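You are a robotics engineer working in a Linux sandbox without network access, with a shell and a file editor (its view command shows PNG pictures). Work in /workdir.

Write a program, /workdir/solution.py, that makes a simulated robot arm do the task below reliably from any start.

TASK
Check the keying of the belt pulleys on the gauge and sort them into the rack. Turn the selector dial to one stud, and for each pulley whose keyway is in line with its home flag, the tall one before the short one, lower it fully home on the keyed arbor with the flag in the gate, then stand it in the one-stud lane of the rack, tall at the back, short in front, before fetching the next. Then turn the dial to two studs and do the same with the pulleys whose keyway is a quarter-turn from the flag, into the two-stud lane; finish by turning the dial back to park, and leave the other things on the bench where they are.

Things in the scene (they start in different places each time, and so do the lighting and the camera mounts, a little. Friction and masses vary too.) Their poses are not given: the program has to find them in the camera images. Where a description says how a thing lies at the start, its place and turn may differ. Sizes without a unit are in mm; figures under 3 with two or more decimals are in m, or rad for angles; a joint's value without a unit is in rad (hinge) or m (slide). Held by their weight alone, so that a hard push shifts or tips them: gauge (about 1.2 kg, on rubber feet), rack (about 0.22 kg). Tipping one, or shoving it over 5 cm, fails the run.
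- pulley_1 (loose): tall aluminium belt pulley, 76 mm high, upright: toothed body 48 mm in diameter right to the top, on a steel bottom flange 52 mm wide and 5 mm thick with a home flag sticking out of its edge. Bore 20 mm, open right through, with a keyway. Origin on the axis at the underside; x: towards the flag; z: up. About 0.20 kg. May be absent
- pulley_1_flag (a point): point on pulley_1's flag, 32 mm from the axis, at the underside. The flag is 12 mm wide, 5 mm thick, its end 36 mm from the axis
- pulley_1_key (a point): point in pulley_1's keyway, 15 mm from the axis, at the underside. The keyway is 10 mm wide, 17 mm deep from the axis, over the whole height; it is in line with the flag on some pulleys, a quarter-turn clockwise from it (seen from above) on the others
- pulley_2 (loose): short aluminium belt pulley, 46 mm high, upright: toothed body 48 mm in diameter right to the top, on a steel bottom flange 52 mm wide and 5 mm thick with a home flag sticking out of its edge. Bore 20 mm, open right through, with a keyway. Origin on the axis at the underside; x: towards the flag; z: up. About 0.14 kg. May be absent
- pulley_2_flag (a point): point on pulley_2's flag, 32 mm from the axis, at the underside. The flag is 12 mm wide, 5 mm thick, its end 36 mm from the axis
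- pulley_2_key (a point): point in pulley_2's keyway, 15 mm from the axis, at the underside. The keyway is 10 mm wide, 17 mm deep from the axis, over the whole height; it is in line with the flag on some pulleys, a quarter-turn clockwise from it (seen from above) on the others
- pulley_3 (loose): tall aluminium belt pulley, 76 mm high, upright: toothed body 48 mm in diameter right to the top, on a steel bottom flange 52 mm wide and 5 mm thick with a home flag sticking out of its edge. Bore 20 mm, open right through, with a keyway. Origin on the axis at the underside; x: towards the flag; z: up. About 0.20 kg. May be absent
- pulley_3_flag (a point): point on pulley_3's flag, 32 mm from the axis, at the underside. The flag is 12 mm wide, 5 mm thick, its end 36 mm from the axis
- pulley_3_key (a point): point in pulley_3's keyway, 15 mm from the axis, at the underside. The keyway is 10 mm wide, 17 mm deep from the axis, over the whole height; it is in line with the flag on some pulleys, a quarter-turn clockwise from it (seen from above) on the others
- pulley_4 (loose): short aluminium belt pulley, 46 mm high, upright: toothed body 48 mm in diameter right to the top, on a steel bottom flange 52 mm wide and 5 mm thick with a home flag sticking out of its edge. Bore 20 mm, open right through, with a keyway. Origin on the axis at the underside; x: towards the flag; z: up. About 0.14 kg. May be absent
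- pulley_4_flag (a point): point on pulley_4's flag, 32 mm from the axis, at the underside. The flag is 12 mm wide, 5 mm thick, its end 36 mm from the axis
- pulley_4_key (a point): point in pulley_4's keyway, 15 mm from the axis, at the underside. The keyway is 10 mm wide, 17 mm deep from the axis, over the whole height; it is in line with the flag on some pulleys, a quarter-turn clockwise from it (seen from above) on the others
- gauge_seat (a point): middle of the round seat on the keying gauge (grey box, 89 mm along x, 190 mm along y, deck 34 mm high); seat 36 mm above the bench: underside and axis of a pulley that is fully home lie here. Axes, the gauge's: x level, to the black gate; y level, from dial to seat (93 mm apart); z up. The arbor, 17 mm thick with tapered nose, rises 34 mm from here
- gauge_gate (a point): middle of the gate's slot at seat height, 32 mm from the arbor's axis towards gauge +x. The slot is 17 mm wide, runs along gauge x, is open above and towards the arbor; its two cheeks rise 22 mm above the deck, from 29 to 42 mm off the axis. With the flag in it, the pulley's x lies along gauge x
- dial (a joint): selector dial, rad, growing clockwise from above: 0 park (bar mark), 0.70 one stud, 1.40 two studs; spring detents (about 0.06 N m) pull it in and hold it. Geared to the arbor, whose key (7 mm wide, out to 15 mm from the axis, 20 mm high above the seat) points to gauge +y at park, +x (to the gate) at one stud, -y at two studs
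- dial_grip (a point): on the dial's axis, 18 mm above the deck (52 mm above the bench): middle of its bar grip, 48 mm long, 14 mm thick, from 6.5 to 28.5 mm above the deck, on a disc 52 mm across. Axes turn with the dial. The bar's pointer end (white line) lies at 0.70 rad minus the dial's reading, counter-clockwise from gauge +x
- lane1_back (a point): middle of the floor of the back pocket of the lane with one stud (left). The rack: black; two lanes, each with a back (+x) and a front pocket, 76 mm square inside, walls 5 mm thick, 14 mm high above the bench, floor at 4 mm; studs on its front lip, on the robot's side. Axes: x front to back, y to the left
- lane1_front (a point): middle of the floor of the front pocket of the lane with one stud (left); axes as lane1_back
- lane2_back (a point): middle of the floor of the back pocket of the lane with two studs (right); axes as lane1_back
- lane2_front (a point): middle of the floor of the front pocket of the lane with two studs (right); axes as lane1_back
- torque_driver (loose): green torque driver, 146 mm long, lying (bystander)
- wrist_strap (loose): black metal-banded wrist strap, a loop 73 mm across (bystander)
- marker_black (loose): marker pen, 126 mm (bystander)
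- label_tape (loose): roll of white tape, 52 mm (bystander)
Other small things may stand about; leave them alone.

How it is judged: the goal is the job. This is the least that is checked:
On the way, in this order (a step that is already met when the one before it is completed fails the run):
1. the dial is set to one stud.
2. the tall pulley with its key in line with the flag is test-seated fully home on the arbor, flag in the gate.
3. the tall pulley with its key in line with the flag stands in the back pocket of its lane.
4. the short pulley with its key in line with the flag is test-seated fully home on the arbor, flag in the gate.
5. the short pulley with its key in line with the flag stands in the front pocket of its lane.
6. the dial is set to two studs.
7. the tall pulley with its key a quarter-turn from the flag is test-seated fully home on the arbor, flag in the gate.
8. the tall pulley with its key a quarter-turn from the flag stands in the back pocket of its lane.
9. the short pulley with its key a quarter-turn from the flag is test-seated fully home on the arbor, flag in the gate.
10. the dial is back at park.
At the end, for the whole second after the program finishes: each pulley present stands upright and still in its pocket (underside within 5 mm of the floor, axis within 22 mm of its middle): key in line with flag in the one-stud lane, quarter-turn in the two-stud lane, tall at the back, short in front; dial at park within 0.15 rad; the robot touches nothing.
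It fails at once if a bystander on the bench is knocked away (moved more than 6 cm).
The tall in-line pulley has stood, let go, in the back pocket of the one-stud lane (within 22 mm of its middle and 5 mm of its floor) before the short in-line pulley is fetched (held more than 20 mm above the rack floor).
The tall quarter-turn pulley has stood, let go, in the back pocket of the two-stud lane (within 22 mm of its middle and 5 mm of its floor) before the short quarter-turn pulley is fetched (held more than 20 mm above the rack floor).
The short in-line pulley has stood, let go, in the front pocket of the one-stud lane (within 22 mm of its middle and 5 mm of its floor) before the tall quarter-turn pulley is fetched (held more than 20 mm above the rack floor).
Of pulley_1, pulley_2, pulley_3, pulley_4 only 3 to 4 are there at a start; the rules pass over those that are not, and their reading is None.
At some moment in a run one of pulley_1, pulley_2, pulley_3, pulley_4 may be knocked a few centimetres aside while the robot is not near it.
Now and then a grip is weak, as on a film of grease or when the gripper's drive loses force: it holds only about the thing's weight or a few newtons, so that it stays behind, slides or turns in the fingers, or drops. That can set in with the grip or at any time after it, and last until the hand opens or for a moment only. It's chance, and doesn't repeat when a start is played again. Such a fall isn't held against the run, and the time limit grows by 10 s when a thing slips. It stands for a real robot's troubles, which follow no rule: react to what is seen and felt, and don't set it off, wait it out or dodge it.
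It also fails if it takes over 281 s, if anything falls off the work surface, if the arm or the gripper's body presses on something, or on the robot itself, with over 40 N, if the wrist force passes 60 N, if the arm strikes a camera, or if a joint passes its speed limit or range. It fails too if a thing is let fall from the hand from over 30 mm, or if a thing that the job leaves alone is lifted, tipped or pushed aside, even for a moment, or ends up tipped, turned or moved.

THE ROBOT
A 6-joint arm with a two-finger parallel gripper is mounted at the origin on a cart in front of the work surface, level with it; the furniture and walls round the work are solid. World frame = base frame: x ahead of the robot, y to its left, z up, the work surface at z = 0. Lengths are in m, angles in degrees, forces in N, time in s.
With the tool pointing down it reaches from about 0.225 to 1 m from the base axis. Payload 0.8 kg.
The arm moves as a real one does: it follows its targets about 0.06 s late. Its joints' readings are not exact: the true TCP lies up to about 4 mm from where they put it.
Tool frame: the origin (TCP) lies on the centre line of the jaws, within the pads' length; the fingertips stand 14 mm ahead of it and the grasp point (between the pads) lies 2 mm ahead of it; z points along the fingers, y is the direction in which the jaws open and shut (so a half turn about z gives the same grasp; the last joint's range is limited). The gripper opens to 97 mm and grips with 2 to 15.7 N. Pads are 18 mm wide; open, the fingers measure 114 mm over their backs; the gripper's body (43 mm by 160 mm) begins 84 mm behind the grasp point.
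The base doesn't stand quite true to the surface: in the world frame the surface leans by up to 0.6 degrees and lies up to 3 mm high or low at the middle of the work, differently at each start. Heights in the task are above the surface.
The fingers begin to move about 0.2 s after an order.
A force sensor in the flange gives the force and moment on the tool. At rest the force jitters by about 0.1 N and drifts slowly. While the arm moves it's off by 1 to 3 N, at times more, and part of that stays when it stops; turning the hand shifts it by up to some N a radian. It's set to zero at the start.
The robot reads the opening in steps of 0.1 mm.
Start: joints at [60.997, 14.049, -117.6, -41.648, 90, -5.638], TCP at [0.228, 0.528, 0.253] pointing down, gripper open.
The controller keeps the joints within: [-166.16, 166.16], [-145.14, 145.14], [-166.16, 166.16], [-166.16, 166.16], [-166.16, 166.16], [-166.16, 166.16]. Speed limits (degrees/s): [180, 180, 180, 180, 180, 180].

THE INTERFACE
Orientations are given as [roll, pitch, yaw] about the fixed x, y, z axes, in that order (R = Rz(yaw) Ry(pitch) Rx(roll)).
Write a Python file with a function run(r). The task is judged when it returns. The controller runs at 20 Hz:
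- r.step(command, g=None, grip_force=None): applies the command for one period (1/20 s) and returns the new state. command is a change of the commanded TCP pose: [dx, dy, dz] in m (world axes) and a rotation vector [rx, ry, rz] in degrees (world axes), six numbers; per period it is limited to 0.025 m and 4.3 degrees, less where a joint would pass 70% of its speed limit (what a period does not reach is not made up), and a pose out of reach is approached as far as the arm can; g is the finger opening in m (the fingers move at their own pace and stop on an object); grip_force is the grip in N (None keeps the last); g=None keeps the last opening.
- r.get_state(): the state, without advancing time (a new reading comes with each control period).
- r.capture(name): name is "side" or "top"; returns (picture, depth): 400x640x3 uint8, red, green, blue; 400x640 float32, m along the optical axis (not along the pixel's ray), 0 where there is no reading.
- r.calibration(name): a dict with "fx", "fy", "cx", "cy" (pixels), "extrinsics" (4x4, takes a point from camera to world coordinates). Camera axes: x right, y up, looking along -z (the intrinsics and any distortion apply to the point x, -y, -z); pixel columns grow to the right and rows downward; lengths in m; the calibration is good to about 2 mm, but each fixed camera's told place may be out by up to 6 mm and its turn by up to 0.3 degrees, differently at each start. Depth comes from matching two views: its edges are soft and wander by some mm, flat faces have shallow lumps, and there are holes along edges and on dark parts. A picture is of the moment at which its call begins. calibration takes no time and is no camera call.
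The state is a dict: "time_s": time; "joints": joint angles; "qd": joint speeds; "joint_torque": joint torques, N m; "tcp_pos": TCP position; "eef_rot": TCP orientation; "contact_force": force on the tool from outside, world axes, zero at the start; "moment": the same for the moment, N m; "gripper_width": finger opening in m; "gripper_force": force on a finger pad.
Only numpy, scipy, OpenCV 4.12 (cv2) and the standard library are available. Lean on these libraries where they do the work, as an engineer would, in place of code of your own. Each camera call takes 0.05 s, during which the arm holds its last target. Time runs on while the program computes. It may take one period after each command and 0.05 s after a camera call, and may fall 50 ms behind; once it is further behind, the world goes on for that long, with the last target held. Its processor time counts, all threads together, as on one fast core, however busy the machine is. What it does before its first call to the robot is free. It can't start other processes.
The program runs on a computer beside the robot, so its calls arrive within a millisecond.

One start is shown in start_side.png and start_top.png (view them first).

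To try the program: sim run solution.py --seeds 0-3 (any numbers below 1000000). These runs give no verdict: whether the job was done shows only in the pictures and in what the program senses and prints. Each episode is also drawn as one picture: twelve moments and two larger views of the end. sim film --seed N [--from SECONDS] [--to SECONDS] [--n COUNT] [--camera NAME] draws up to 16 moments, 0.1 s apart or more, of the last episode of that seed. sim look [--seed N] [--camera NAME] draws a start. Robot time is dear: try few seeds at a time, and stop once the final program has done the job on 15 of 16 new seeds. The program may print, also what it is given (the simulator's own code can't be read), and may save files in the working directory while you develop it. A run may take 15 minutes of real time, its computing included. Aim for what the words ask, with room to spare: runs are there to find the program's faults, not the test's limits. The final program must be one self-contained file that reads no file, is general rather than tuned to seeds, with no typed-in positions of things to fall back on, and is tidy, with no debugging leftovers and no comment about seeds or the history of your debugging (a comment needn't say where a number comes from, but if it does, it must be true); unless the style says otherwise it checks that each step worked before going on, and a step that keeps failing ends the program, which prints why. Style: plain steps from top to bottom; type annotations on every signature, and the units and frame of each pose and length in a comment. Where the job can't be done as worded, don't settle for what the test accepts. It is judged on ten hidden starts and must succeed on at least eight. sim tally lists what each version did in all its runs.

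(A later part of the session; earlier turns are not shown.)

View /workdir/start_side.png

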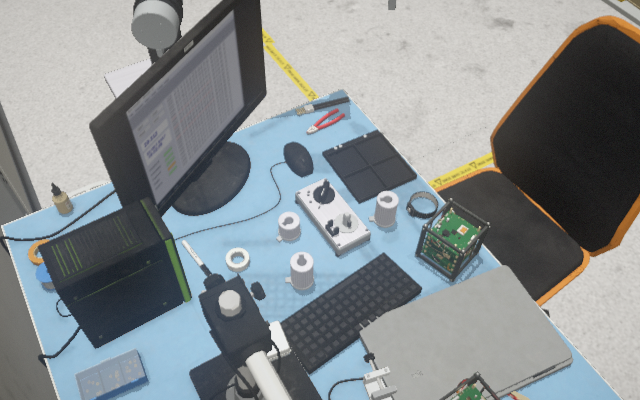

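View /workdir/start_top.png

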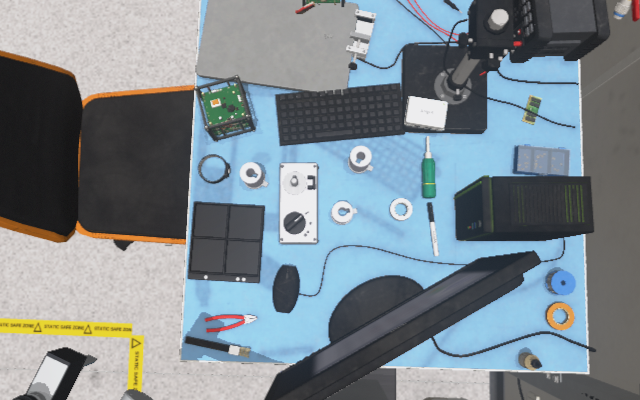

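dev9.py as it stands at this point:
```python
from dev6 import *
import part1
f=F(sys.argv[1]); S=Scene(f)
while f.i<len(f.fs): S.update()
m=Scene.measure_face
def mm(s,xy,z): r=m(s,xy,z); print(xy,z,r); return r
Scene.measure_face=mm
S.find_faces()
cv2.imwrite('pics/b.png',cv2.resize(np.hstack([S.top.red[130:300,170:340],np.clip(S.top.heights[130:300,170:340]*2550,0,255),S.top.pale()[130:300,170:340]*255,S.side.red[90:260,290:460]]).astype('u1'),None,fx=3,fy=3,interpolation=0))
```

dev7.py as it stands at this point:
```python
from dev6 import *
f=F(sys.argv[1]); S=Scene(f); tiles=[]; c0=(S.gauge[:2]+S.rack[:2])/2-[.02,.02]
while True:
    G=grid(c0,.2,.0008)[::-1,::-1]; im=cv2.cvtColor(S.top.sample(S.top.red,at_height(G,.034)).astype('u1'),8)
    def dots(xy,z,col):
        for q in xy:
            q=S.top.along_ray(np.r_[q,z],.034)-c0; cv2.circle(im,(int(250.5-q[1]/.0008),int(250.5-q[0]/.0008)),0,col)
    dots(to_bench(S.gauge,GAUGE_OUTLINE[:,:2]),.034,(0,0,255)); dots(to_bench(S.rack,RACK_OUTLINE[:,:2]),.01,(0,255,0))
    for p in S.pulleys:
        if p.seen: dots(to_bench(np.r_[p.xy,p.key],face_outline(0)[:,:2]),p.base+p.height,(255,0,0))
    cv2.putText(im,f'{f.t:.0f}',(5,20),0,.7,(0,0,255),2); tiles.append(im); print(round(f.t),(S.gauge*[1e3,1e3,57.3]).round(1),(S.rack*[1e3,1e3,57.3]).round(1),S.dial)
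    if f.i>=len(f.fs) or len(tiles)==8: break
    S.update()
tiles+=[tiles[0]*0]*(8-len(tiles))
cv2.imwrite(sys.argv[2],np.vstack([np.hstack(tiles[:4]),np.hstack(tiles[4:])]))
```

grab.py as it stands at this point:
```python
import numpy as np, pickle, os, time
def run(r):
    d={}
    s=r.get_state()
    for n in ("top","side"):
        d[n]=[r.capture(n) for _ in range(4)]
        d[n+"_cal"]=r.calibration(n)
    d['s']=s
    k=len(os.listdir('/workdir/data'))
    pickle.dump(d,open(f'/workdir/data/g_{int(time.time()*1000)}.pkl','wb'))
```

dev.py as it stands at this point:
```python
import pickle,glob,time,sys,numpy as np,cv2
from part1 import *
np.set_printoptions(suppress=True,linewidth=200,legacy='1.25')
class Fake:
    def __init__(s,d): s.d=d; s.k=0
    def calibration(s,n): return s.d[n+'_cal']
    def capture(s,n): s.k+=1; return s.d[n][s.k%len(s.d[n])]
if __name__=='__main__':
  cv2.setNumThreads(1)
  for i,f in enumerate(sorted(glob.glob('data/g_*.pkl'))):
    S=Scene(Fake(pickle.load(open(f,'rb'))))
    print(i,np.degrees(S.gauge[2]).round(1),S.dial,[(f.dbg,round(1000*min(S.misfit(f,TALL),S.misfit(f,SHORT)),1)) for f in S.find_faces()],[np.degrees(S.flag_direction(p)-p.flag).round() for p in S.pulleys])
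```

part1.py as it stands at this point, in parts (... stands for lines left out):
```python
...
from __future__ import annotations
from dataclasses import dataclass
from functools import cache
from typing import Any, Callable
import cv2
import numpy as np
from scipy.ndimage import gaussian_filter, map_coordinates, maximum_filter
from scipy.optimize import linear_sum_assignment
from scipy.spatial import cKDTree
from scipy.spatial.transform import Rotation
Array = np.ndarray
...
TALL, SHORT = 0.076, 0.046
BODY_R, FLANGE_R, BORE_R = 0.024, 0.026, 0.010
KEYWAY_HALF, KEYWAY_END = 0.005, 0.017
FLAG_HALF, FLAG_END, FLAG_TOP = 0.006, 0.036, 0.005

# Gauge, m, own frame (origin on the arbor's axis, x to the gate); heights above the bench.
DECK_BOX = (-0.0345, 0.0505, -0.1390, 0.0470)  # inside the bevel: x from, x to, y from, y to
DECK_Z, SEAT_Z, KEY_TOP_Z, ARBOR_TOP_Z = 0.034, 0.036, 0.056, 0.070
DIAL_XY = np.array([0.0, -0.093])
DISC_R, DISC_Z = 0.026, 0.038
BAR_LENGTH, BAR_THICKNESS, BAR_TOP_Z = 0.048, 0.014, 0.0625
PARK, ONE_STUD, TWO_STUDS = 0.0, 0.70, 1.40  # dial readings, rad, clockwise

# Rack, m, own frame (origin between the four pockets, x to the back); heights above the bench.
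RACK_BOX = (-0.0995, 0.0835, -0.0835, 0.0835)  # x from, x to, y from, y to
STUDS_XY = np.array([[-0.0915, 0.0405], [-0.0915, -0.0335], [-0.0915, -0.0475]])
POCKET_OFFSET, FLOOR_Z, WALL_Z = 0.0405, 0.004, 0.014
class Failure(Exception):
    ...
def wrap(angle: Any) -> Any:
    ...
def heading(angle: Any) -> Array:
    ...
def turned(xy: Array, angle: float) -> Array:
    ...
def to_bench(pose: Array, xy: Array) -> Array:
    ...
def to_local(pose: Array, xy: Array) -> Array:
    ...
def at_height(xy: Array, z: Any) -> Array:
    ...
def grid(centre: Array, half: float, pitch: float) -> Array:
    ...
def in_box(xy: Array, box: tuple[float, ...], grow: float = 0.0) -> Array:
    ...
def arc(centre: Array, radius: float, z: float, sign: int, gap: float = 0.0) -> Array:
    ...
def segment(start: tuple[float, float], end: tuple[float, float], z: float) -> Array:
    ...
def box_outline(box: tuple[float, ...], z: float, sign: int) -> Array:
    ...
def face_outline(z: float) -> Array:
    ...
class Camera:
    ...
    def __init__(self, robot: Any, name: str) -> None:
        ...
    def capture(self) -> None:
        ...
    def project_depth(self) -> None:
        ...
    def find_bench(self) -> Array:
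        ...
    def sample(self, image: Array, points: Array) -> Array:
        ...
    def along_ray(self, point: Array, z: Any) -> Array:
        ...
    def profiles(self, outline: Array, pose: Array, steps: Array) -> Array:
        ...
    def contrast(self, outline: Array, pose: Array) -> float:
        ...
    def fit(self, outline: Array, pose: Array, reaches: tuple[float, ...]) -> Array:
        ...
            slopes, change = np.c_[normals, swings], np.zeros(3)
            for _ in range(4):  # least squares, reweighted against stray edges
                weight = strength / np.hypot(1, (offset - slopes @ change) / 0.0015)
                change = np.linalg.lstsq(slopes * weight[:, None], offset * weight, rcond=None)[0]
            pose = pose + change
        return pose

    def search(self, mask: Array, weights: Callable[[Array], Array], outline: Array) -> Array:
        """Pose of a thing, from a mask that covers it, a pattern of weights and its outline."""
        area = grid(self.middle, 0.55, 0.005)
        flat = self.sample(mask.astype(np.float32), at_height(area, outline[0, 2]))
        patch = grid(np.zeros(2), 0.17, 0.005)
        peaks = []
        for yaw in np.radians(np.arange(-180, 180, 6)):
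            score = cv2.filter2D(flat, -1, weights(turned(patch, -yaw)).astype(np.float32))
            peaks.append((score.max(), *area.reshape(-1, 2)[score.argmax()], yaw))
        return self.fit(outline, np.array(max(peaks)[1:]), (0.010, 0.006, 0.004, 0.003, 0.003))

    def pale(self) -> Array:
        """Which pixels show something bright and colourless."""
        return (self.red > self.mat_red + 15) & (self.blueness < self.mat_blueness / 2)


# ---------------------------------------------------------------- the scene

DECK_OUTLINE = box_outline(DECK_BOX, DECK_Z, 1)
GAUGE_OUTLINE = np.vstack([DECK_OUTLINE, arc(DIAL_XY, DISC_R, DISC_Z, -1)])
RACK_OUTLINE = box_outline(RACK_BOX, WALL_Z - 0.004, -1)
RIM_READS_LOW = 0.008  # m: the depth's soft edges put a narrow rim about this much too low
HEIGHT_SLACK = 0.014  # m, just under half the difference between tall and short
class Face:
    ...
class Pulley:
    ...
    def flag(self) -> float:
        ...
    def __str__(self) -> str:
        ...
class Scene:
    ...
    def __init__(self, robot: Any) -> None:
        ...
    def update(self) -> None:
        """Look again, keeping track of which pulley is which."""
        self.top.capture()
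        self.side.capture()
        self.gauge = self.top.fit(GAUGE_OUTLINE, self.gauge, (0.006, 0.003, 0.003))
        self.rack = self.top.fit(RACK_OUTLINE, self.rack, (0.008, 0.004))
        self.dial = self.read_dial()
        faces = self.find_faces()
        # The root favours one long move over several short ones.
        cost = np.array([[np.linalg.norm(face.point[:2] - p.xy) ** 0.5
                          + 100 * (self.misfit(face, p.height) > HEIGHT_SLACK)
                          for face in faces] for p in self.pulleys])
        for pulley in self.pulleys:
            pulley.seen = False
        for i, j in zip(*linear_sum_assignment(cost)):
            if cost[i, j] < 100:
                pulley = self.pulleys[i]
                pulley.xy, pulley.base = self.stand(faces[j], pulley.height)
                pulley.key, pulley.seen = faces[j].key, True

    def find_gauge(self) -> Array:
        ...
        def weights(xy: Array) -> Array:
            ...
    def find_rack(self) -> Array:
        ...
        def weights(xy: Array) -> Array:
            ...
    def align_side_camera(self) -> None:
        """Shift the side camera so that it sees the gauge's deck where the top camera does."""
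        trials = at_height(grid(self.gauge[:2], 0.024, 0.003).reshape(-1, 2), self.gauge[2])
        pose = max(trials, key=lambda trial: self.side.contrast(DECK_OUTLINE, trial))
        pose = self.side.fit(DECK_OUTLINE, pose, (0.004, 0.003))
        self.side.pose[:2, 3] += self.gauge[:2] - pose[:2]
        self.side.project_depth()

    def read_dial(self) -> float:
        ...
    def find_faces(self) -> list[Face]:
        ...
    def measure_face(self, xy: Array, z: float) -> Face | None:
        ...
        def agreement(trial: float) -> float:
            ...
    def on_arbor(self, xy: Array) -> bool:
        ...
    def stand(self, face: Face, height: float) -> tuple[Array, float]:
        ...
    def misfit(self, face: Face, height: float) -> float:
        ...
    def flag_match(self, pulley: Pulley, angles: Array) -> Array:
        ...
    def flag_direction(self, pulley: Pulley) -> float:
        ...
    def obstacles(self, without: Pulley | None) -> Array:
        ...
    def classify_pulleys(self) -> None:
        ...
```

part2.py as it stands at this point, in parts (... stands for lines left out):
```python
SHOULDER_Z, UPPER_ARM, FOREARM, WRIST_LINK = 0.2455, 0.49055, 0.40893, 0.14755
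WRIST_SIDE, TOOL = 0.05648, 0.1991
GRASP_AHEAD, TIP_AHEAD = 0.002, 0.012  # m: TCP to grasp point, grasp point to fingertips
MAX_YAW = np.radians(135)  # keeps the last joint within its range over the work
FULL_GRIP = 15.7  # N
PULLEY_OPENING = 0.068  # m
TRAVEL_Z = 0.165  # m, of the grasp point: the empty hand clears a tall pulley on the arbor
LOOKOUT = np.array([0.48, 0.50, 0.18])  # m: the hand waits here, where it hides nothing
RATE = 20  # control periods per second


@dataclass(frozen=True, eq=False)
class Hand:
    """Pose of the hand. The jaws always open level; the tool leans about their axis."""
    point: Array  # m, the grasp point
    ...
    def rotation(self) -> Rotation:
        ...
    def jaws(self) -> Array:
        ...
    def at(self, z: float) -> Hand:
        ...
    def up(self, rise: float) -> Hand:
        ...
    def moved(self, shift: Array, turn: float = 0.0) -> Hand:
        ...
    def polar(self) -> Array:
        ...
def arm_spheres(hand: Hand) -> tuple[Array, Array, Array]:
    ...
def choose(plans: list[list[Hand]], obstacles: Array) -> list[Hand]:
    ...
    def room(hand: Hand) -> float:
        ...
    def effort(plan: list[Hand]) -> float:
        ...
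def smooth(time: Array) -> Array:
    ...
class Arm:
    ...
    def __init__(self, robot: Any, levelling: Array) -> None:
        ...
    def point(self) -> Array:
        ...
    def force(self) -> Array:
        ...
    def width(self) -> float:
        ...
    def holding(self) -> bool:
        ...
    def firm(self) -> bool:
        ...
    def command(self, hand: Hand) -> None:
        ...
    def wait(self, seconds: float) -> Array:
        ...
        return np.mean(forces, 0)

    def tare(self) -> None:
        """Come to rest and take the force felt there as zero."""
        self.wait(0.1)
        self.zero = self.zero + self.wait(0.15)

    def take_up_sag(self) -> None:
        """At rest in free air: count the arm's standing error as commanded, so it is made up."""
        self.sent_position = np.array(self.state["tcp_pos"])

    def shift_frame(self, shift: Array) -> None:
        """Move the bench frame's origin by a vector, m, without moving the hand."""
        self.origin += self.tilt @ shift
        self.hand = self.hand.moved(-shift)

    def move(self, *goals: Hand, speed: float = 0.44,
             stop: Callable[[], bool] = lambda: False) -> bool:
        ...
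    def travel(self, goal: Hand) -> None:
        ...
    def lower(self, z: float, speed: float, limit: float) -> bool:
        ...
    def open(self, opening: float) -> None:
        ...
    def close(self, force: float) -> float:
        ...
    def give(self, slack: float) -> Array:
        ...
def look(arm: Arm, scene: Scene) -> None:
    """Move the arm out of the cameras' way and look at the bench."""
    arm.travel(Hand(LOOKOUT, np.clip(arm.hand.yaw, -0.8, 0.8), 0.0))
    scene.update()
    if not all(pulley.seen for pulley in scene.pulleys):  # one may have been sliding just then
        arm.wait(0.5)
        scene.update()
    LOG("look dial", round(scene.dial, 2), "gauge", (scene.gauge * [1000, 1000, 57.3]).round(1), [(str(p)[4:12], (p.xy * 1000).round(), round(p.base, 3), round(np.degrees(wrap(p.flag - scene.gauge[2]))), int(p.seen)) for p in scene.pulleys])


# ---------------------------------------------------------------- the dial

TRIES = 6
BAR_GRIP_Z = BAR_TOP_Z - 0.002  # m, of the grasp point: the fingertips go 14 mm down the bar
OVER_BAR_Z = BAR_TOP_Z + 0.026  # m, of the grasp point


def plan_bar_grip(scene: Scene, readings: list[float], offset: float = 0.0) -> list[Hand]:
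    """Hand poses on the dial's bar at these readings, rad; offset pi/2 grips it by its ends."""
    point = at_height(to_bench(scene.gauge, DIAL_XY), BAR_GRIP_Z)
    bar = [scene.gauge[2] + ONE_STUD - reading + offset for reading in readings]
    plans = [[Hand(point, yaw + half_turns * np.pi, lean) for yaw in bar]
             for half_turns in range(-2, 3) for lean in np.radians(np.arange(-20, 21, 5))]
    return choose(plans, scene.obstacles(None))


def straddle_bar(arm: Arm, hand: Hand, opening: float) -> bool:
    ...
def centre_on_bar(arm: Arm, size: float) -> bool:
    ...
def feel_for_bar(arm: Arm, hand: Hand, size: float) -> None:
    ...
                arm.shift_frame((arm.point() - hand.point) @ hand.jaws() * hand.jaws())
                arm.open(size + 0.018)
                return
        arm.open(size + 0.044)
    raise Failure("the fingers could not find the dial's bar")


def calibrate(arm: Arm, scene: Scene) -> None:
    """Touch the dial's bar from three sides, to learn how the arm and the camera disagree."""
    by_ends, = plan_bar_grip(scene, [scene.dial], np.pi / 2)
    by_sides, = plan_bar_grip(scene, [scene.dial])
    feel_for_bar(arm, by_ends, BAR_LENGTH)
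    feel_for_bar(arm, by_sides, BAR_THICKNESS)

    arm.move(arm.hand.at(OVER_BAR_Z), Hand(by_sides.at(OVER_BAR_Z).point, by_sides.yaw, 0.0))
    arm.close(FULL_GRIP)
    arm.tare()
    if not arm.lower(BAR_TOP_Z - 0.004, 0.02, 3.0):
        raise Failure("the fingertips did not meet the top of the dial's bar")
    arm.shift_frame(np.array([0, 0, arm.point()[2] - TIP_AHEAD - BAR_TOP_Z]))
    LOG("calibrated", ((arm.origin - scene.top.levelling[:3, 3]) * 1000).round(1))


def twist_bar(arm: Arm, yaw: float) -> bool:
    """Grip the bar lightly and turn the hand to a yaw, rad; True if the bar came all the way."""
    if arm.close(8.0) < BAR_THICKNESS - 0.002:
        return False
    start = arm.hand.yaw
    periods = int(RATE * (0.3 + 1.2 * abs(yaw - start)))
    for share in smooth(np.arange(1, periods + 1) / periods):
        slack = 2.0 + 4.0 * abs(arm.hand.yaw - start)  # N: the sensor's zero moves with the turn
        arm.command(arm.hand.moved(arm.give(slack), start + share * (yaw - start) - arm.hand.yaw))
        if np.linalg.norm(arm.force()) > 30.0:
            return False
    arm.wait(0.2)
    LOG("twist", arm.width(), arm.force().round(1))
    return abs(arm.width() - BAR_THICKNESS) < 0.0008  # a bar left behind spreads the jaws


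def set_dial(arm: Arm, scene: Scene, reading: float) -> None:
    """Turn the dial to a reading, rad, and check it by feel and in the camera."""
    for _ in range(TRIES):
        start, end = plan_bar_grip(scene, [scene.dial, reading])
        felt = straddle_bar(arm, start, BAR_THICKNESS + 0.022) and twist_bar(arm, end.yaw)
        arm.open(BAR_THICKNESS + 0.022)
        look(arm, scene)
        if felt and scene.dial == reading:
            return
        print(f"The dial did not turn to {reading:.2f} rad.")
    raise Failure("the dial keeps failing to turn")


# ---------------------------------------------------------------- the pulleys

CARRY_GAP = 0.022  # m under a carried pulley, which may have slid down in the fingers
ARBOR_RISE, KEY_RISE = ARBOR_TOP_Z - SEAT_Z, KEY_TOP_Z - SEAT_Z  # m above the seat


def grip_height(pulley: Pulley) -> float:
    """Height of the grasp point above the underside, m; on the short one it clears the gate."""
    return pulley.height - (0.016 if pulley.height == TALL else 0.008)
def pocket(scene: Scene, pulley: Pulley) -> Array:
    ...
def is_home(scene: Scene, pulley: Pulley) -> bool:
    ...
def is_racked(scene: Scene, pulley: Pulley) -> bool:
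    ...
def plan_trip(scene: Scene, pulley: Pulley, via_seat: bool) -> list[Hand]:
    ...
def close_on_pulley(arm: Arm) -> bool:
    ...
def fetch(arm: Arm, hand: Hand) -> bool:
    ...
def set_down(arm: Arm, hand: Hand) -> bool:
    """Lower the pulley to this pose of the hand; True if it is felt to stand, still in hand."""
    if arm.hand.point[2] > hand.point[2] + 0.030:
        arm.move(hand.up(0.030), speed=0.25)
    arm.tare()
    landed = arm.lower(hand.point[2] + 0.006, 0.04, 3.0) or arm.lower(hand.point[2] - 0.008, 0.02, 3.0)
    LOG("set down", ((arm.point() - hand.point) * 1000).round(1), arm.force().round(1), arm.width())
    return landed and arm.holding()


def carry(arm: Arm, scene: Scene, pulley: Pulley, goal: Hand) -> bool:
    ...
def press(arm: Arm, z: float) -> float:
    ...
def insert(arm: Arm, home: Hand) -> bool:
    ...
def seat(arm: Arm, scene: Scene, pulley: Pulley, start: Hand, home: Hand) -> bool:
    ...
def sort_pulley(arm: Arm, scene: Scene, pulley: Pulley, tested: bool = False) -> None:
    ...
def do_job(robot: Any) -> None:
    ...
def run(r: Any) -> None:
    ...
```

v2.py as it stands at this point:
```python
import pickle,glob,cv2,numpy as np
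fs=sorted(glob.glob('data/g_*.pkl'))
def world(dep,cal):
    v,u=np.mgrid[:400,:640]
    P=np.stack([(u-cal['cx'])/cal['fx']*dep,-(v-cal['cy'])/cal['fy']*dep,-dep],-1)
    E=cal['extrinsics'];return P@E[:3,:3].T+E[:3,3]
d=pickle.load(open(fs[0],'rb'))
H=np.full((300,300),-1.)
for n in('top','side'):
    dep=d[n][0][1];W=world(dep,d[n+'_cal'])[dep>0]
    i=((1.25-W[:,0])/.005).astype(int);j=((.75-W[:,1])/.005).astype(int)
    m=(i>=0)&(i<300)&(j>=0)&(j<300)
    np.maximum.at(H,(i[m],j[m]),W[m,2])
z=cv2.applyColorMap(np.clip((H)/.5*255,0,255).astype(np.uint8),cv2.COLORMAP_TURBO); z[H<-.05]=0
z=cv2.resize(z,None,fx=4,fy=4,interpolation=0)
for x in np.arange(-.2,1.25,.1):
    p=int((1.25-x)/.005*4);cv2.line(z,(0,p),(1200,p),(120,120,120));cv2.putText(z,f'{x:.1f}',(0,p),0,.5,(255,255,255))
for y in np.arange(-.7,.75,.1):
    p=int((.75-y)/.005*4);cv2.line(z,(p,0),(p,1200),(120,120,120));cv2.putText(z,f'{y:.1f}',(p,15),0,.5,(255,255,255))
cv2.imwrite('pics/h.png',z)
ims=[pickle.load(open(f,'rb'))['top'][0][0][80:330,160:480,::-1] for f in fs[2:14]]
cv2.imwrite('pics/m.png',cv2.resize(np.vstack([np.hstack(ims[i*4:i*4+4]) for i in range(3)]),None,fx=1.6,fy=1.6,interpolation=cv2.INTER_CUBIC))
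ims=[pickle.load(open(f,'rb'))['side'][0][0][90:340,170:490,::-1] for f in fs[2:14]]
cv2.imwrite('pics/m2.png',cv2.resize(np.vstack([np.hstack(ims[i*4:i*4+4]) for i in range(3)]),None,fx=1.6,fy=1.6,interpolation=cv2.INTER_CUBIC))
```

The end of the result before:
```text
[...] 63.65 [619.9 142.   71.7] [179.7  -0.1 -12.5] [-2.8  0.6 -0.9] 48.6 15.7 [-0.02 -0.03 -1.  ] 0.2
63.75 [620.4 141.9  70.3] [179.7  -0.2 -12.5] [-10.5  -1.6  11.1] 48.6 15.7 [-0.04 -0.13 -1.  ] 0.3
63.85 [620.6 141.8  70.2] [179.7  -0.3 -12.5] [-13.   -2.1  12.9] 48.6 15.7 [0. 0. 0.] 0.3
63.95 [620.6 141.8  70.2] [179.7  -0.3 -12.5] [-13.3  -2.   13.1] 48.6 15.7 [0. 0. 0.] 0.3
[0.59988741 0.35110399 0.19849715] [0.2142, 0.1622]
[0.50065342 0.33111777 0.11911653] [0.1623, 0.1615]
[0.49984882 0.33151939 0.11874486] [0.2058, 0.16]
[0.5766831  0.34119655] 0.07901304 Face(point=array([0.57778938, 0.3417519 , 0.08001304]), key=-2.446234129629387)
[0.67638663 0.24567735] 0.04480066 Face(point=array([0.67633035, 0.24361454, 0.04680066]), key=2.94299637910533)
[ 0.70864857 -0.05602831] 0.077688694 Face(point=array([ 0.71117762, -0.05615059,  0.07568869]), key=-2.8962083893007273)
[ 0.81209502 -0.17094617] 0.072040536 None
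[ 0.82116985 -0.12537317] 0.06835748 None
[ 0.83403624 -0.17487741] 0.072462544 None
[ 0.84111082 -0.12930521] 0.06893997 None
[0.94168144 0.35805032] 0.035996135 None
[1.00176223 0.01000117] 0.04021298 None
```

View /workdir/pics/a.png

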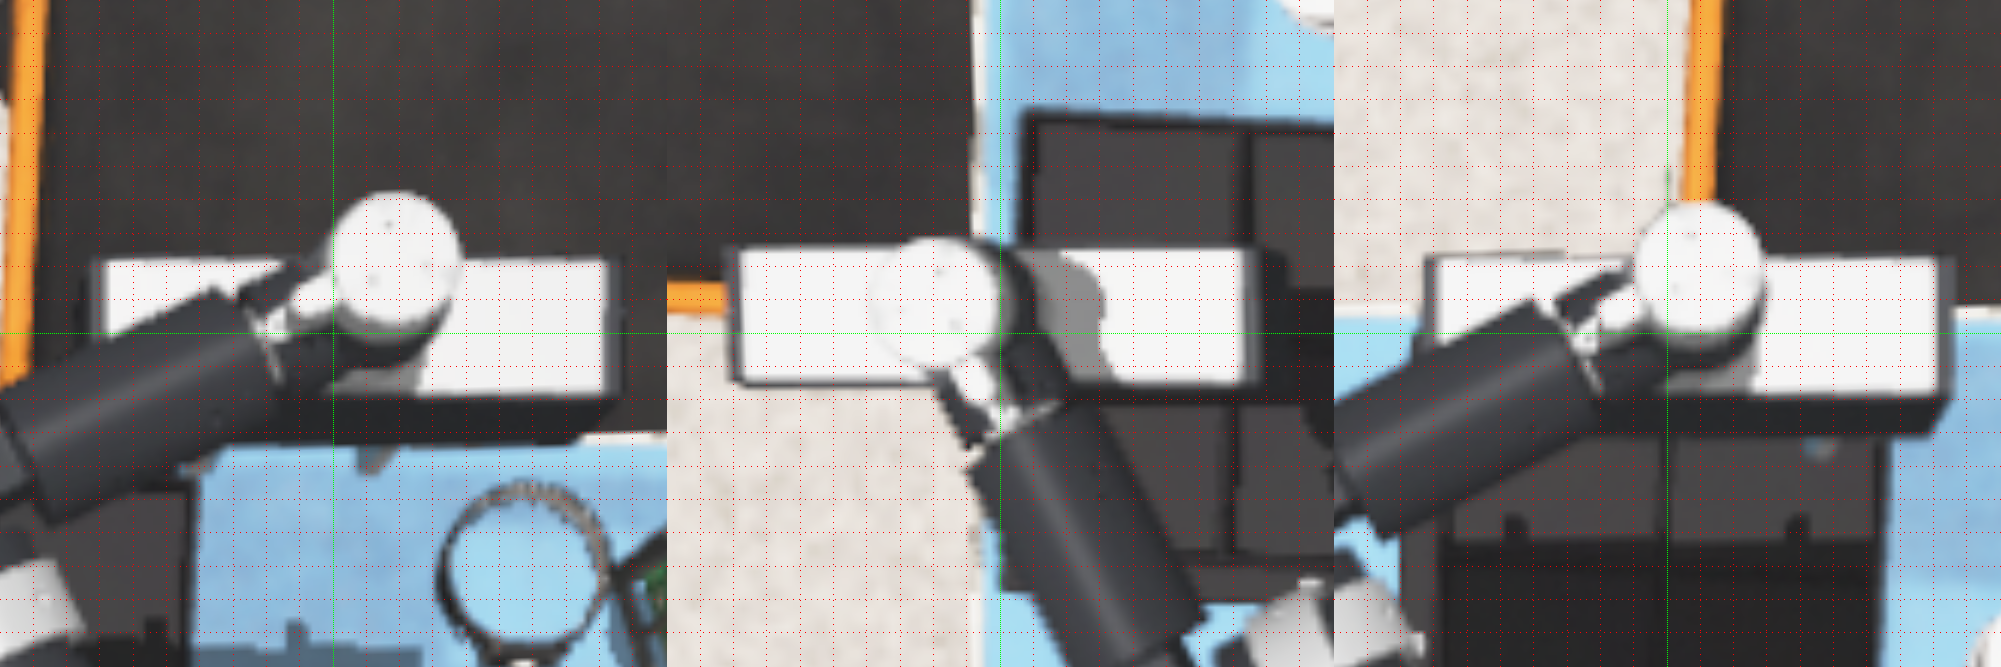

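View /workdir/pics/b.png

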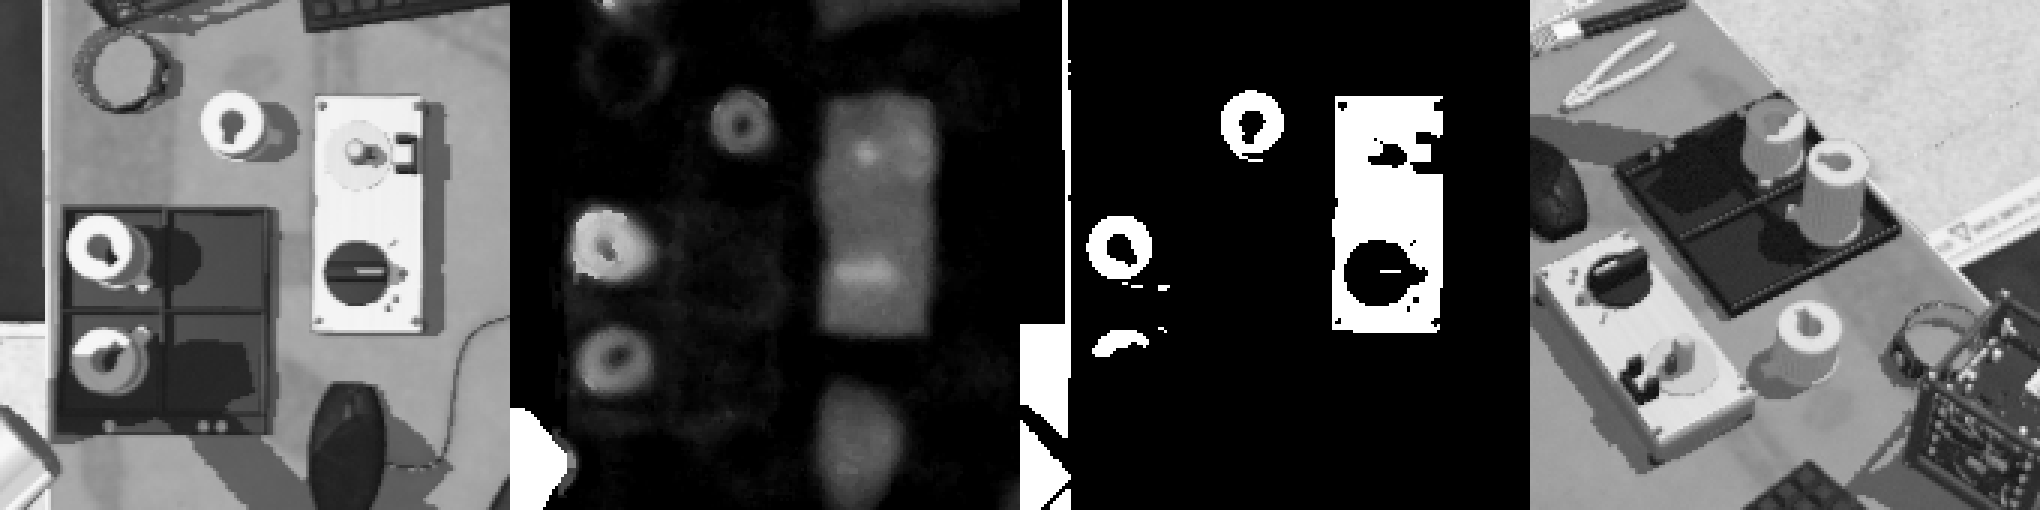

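```bash
cd /workdir; python3 - <<'E'
s=open('part1.py').read()
s=s.replace('''        self.gauge = self.top.fit(GAUGE_OUTLINE, self.gauge, (0.006, 0.003, 0.003))
        self.rack = self.top.fit(RACK_OUTLINE, self.rack, (0.008, 0.004))
''','''        self.gauge = self.top.find_near(GAUGE_OUTLINE, self.gauge, 0.021)
        self.rack = self.top.find_near(RACK_OUTLINE, self.rack, 0.021)
        if self.top.contrast(GAUGE_OUTLINE, self.gauge) < 0.6:
            self.gauge = self.find_gauge()
        if self.top.contrast(RACK_OUTLINE, self.rack) < 0.5:
            self.rack = self.find_rack()
''')
s=s.replace('''    def search(self''','''    def find_near(self, outline: Array, pose: Array, reach: float) -> Array:
        """Pose of an outline that lies within `reach`, m, of a pose and is turned much the same."""
        trials = at_height(grid(pose[:2], reach, 0.003).reshape(-1, 2), pose[2])
        pose = max(trials, key=lambda trial: self.contrast(outline, trial))
        return self.fit(outline, pose, (0.005, 0.003, 0.003))

    def search(self''')
s=s.replace('''        trials = at_height(grid(self.gauge[:2], 0.024, 0.003).reshape(-1, 2), self.gauge[2])
        pose = max(trials, key=lambda trial: self.side.contrast(DECK_OUTLINE, trial))
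        pose = self.side.fit(DECK_OUTLINE, pose, (0.004, 0.003))
''','''        pose = self.side.find_near(DECK_OUTLINE, self.gauge, 0.027)
''')
a=s.index("    def pale("); b=s.index("# ---------------------------------------------------------------- the scene")
s=s[:a]+'''    def pale(self) -> Array:
        """Which pixels show bare metal or white paint, lit or in shadow."""
        return (self.red > 0.7 * self.mat_red) & (self.blueness < self.mat_blueness / 2)


'''+s[b:]
open('part1.py','w').write(s)

s=open('part2.py').read()
a=s.index("    def take_up_sag("); b=s.index("    def shift_frame(")
s=s[:a]+s[b:]
s=s.replace('''LOOKOUT = np.array([0.48, 0.50, 0.18])  # m: the hand waits here, where it hides nothing
''','''# The hand waits here, m, where it hides nothing, or further off if its shadow is in the way.
LOOKOUT, FAR_LOOKOUT = np.array([0.46, 0.52, 0.18]), np.array([0.18, 0.58, 0.20])
# The white plate on top of the gripper's body, m: half its sizes; height above the grasp point.
PLATE_BOX, PLATE_RISE = (-0.0205, 0.0205, -0.076, 0.076), 0.163
''')
s=s.replace('''    if not all(pulley.seen for pulley in scene.pulleys):  # one may have been sliding just then
        arm.wait(0.5)
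''','''    if not all(pulley.seen for pulley in scene.pulleys):
        arm.travel(Hand(FAR_LOOKOUT, 0.8, 0.0))
''')
a=s.index("def plan_bar_grip("); b=s.index("def twist_bar(")
s=s[:a]+'''def calibrate(arm: Arm, scene: Scene) -> None:
    """Learn how the arm's readings and the top camera disagree: xy by sight, z by touch."""
    dial = to_bench(scene.gauge, DIAL_XY)
    hand = Hand(at_height(dial, OVER_BAR_Z + 0.008), np.arctan2(dial[1], dial[0]), 0.0)
    arm.opening = 0.0
    arm.travel(hand)
    arm.wait(0.3)

    scene.top.capture()
    measured = arm.point() + [0, 0, PLATE_RISE]
    outline = box_outline(PLATE_BOX, measured[2], 1)
    outline = outline[np.abs(outline[:, 1]) > 0.040]  # the wrist hides the middle
    pose = scene.top.find_near(outline, np.r_[measured[:2], hand.yaw], 0.021)
    if scene.top.contrast(outline, pose) < 0.5:
        raise Failure("the top camera does not see the gripper")
    arm.shift_frame(at_height(measured[:2] - pose[:2], 0.0))
    LOG("sight", scene.top.contrast(outline, pose), np.degrees(pose[2] - hand.yaw))

    arm.move(hand.at(OVER_BAR_Z))
    arm.tare()
    if not arm.lower(BAR_TOP_Z - 0.004, 0.02, 3.0):
        raise Failure("the fingertips did not meet the top of the dial's bar")
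    too_high = arm.point()[2] - TIP_AHEAD - BAR_TOP_Z
    true_xy = scene.top.along_ray(at_height(pose[:2], measured[2]), measured[2] - too_high)
    arm.shift_frame(at_height(pose[:2] - true_xy, too_high))
    LOG("calibrated", ((arm.origin - scene.top.levelling[:3, 3]) * 1000).round(1))


def plan_turn(scene: Scene, reading: float) -> list[Hand]:
    """Hand poses that grip the dial's bar as it stands and as it will at this reading, rad."""
    point = at_height(to_bench(scene.gauge, DIAL_XY), BAR_GRIP_Z)
    bar = scene.gauge[2] + ONE_STUD - np.array([scene.dial, reading])
    plans = [[Hand(point, yaw + half_turns * np.pi, lean) for yaw in bar]
             for half_turns in range(-2, 3) for lean in np.radians(np.arange(-20, 21, 5))]
    return choose(plans, scene.obstacles(None))


def straddle_bar(arm: Arm, hand: Hand) -> bool:
    """Come down to this pose with a finger on each side of the bar; False if they land on it."""
    arm.opening = BAR_OPENING
    if arm.hand.point[2] > TRAVEL_Z:
        arm.travel(hand.at(OVER_BAR_Z))
    else:
        arm.move(arm.hand.at(OVER_BAR_Z), hand.at(OVER_BAR_Z))
    arm.tare()
    return not arm.lower(hand.point[2], 0.04, 5.0)


'''+s[b:]
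s=s.replace("OVER_BAR_Z = BAR_TOP_Z + 0.026  # m, of the grasp point\n","OVER_BAR_Z = BAR_TOP_Z + 0.026  # m, of the grasp point\nBAR_OPENING = 0.036  # m\n")
s=s.replace("plan_bar_grip(scene, [scene.dial, reading])","plan_turn(scene, reading)").replace("straddle_bar(arm, start, BAR_THICKNESS + 0.022)","straddle_bar(arm, start)").replace("arm.open(BAR_THICKNESS + 0.022)","arm.open(BAR_OPENING)")
s=s.replace("arm.close(8.0)","arm.close(6.5)")
s=s.replace('''True if it is felt to stand, still in hand."""''','''True if it is felt to stand just there."""''')
s=s.replace("    return landed and arm.holding()\n","    return landed and arm.holding() and arm.point()[2] < hand.point[2] + 0.004\n")
open('part2.py','w').write(s)
s=open('part1.py').read().replace("BAR_LENGTH, BAR_THICKNESS, BAR_TOP_Z = 0.048, 0.014, 0.0625","BAR_THICKNESS, BAR_TOP_Z = 0.014, 0.0625"); open('part1.py','w').write(s)
E
export OPENBLAS_NUM_THREADS=1; python3 dev9.py logs/r_1799231550514;  python3 dev7.py logs/r_1799231550094 pics/a.png
sed -i 's/range(4)/range(1)/; s#data/g_#data/h_#' grab.py; sim run grab.py --seeds 100-123 | tail -1
cat > dev10.py <<'E'
from dev import *
cv2.setNumThreads(1); T=[]
for i,f in enumerate(sorted(glob.glob('data/[gh]_*.pkl'))):
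    d=pickle.load(open(f,'rb'))
    if i>=14: T.append(d['top'][0][0][90:300,170:460,::-1])
    try:
        S=Scene(Fake(d)); c=lambda cam:min(cam.contrast(face_outline(p.height),np.r_[p.xy,p.key]) for p in S.pulleys)
        print(i,to_bench(S.gauge,DIAL_XY).round(3),S.dial,len(S.pulleys),len(S.find_faces()),round(c(S.top),2),round(c(S.side),2),round(S.top.contrast(GAUGE_OUTLINE,S.gauge),2),round(S.top.contrast(RACK_OUTLINE,S.rack),2),'margin',[round(np.diff(S.flag_match(p,p.key+np.array([0,np.pi/2])))[0]*(2*p.quarter-1)) for p in S.pulleys],[round(np.degrees(S.flag_direction(p)-p.flag)) for p in S.pulleys])
    except Failure as e: print(i,e)
cv2.imwrite('pics/m.png',cv2.resize(np.vstack([np.hstack(T[i*6:i*6+6]) for i in range(4)]),None,fx=1.15,fy=1.15))
E
python3 dev10.py
```

View /workdir/pics/m.png

```text
[0.49383706 0.34220749] 0.053640228 Face(point=array([0.4931783 , 0.34524968, 0.05064023]), key=-0.8547323623323706)
[0.57677325 0.33937715] 0.07812603 Face(point=array([0.57777845, 0.3417289 , 0.08012603]), key=-2.4465047019502117)
[0.67638663 0.24567718] 0.04480058 Face(point=array([0.67633036, 0.24361455, 0.04680058]), key=2.9430024218946116)
[ 0.70881916 -0.05411587] 0.07684338 Face(point=array([ 0.7113513 , -0.05623584,  0.07484338]), key=-2.896212939388713)
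[ 0.80830248 -0.17310327] 0.07124581 None
[ 0.81513607 -0.1213507 ] 0.06835382 None
[ 0.84112189 -0.12528962] 0.06890306 None
[0.90239313 0.06131188] 0.036394116 None
[0.89946722 0.29296636] 0.068807416 None
[ 0.8996734  -0.19542421] 0.10786491 None
[0.93954871 0.36213037] 0.036193 None
[0.99927241 0.01210691] 0.041271828 None
[1.06824454 0.05922041] 0.034127235 None
[1.06775143 0.24893238] 0.03519955 None
0 [627.7 139.3 -94.3] [515.8 297.4  -1.3] 0.0
18 [622.4 139.  -93.4] [515.8 297.4  -1.3] 0.7
34 [621.7 138.6 -93.5] [515.8 297.4  -1.2] 0.7
41 [616.3 139.1 -93.2] [515.8 297.4  -1.2] 1.4
55 [615.6 139.2 -93.2] [515.8 297.5  -1.2] 1.4
71 [615.6 139.2 -93.2] [515.9 297.5  -1.2] 1.4
79 [605.5 142.3 -93.3] [515.9 297.5  -1.2] 0.0
86 [606.  143.2 -93.7] [515.9 297.5  -1.2] 0.0
24 run
0 [0.561 0.141] 0.0 4 5 0.93 0.91 0.95 0.91 margin [259, 272, 76, 252] [2, 0, 1, 1]
1 [0.567 0.137] 0.0 4 4 0.95 0.82 0.93 0.93 margin [262, 322, 274, 86] [-1, 1, 1, -1]
2 [0.556 0.135] 0.0 4 5 0.92 0.89 0.94 0.89 margin [270, 275, 201, 272] [-1, 0, -1, 0]
3 [0.555 0.149] 0.0 4 4 0.95 0.9 0.94 0.65 margin [204, 276, 260, 177] [2, 0, 0, 1]
4 [0.573 0.136] 0.0 4 4 0.9 0.82 0.93 0.95 margin [206, 321, 226, 216] [2, 0, 0, 1]
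5 [0.56  0.146] 0.0 4 4 0.89 0.9 0.91 0.93 margin [236, 353, 131, 260] [1, 0, 0, 0]
6 [0.534 0.148] 0.0 3 3 0.91 0.86 0.93 0.9 margin [229, 149, 190] [0, 0, 0]
7 [0.575 0.147] 0.0 4 4 0.97 0.82 0.95 0.91 margin [223, 332, 282, 107] [-2, 1, 0, 0]
8 [0.576 0.146] 0.0 4 4 0.92 0.86 0.94 0.95 margin [182, 339, 85, 261] [1, -1, 2, 1]
9 [0.566 0.142] 0.0 4 4 0.9 0.87 0.94 0.95 margin [194, 315, 250, 191] [1, 0, 1, 0]
10 [0.568 0.152] 0.0 4 5 0.9 0.77 0.94 0.88 margin [251, 263, 99, 227] [2, 1, 1, 2]
11 [0.535 0.146] 0.0 3 3 0.94 0.77 0.93 0.82 margin [220, 258, 194] [0, -1, 1]
12 [0.571 0.155] 0.0 4 4 0.93 0.91 0.93 0.87 margin [282, 311, 114, 266] [1, 1, 0, 1]
13 [0.56  0.148] 0.0 4 4 0.91 0.74 0.93 0.92 margin [223, 332, 245, 86] [3, 0, 1, 0]
14 [0.542 0.146] 0.0 4 4 0.94 0.84 0.94 0.86 margin [173, 248, 105, 164] [1, 0, 1, 1]
15 [0.574 0.143] 0.0 4 4 0.92 0.92 0.96 0.94 margin [285, 242, 278, 264] [0, 0, 1, 1]
16 [0.576 0.153] 0.0 4 4 0.94 0.93 0.95 0.93 margin [205, 299, 144, 263] [1, 1, 1, 2]
17 [0.549 0.144] 0.0 4 4 0.92 0.92 0.92 0.89 margin [276, 269, 279, 124] [1, -1, 0, 1]
18 [0.578 0.104] 0.0 3 3 0.93 0.81 0.97 0.94 margin [240, 327, 238] [-1, 1, 2]
19 [0.554 0.156] 0.0 3 4 0.95 0.91 0.93 0.94 margin [251, 257, 233] [1, 1, 1]
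20 [0.569 0.144] 0.0 4 4 0.94 0.87 0.93 0.92 margin [212, 310, 218, 238] [1, 0, 1, 1]
21 [0.562 0.143] 0.0 3 3 0.89 0.5 0.92 0.86 margin [241, 253, 248] [1, -1, 2]
22 [0.571 0.145] 0.0 4 4 0.97 0.92 0.94 0.89 margin [229, 280, 139, 264] [1, 0, 2, 0]
23 [0.552 0.14 ] 0.0 3 3 0.96 0.93 0.92 0.91 margin [185, 282, 245] [0, 1, 0]
24 [0.569 0.142] 0.0 4 4 0.96 0.8 0.95 0.86 margin [213, 300, 188, 271] [1, 0, -2, -2]
25 [0.564 0.144] 0.0 3 3 0.87 0.86 0.89 0.89 margin [229, 269, 174] [1, 3, 0]
26 [0.539 0.157] 0.0 3 3 0.97 0.85 0.93 0.88 margin [84, 249, 123] [0, 1, 3]
27 [0.549 0.154] 0.0 3 3 0.91 0.89 0.88 0.9 margin [227, 255, 187] [1, 0, 3]
28 [0.543 0.143] 0.0 4 4 0.9 0.75 0.94 0.94 margin [264, 204, 264, 262] [1, 1, 0, -1]
29 [0.557 0.142] 0.0 3 3 0.94 0.92 0.92 0.92 margin [204, 222, 232] [1, 0, 0]
30 [0.572 0.157] 0.0 4 4 0.87 0.9 0.93 0.92 margin [299, 293, 115, 273] [1, 1, 0, 1]
31 [0.533 0.156] 0.0 4 5 0.89 0.8 0.93 0.87 margin [209, 291, 288, 112] [2, 0, 3, 1]
32 [0.561 0.148] 0.0 4 4 0.98 0.91 0.92 0.89 margin [227, 287, 262, 131] [1, 1, 0, 0]
33 [0.579 0.153] 0.0 3 3 0.93 0.94 0.94 0.89 margin [210, 175, 233] [2, -1, 1]
34 [0.574 0.136] 0.0 4 4 0.89 0.82 0.94 0.93 margin [280, 256, 264, 262] [1, 0, 0, 2]
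35 [0.568 0.151] 0.0 3 4 0.97 0.94 0.93 0.86 margin [248, 344, 247] [0, 0, 1]
36 [0.548 0.142] 0.0 4 5 0.95 0.84 0.92 0.88 margin [209, 251, 236, 64] [1, 1, 4, 0]
37 [0.577 0.16 ] 0.0 4 4 0.96 0.67 0.94 0.79 margin [241, 305, 290, 184] [1, 1, 0, -2]
```

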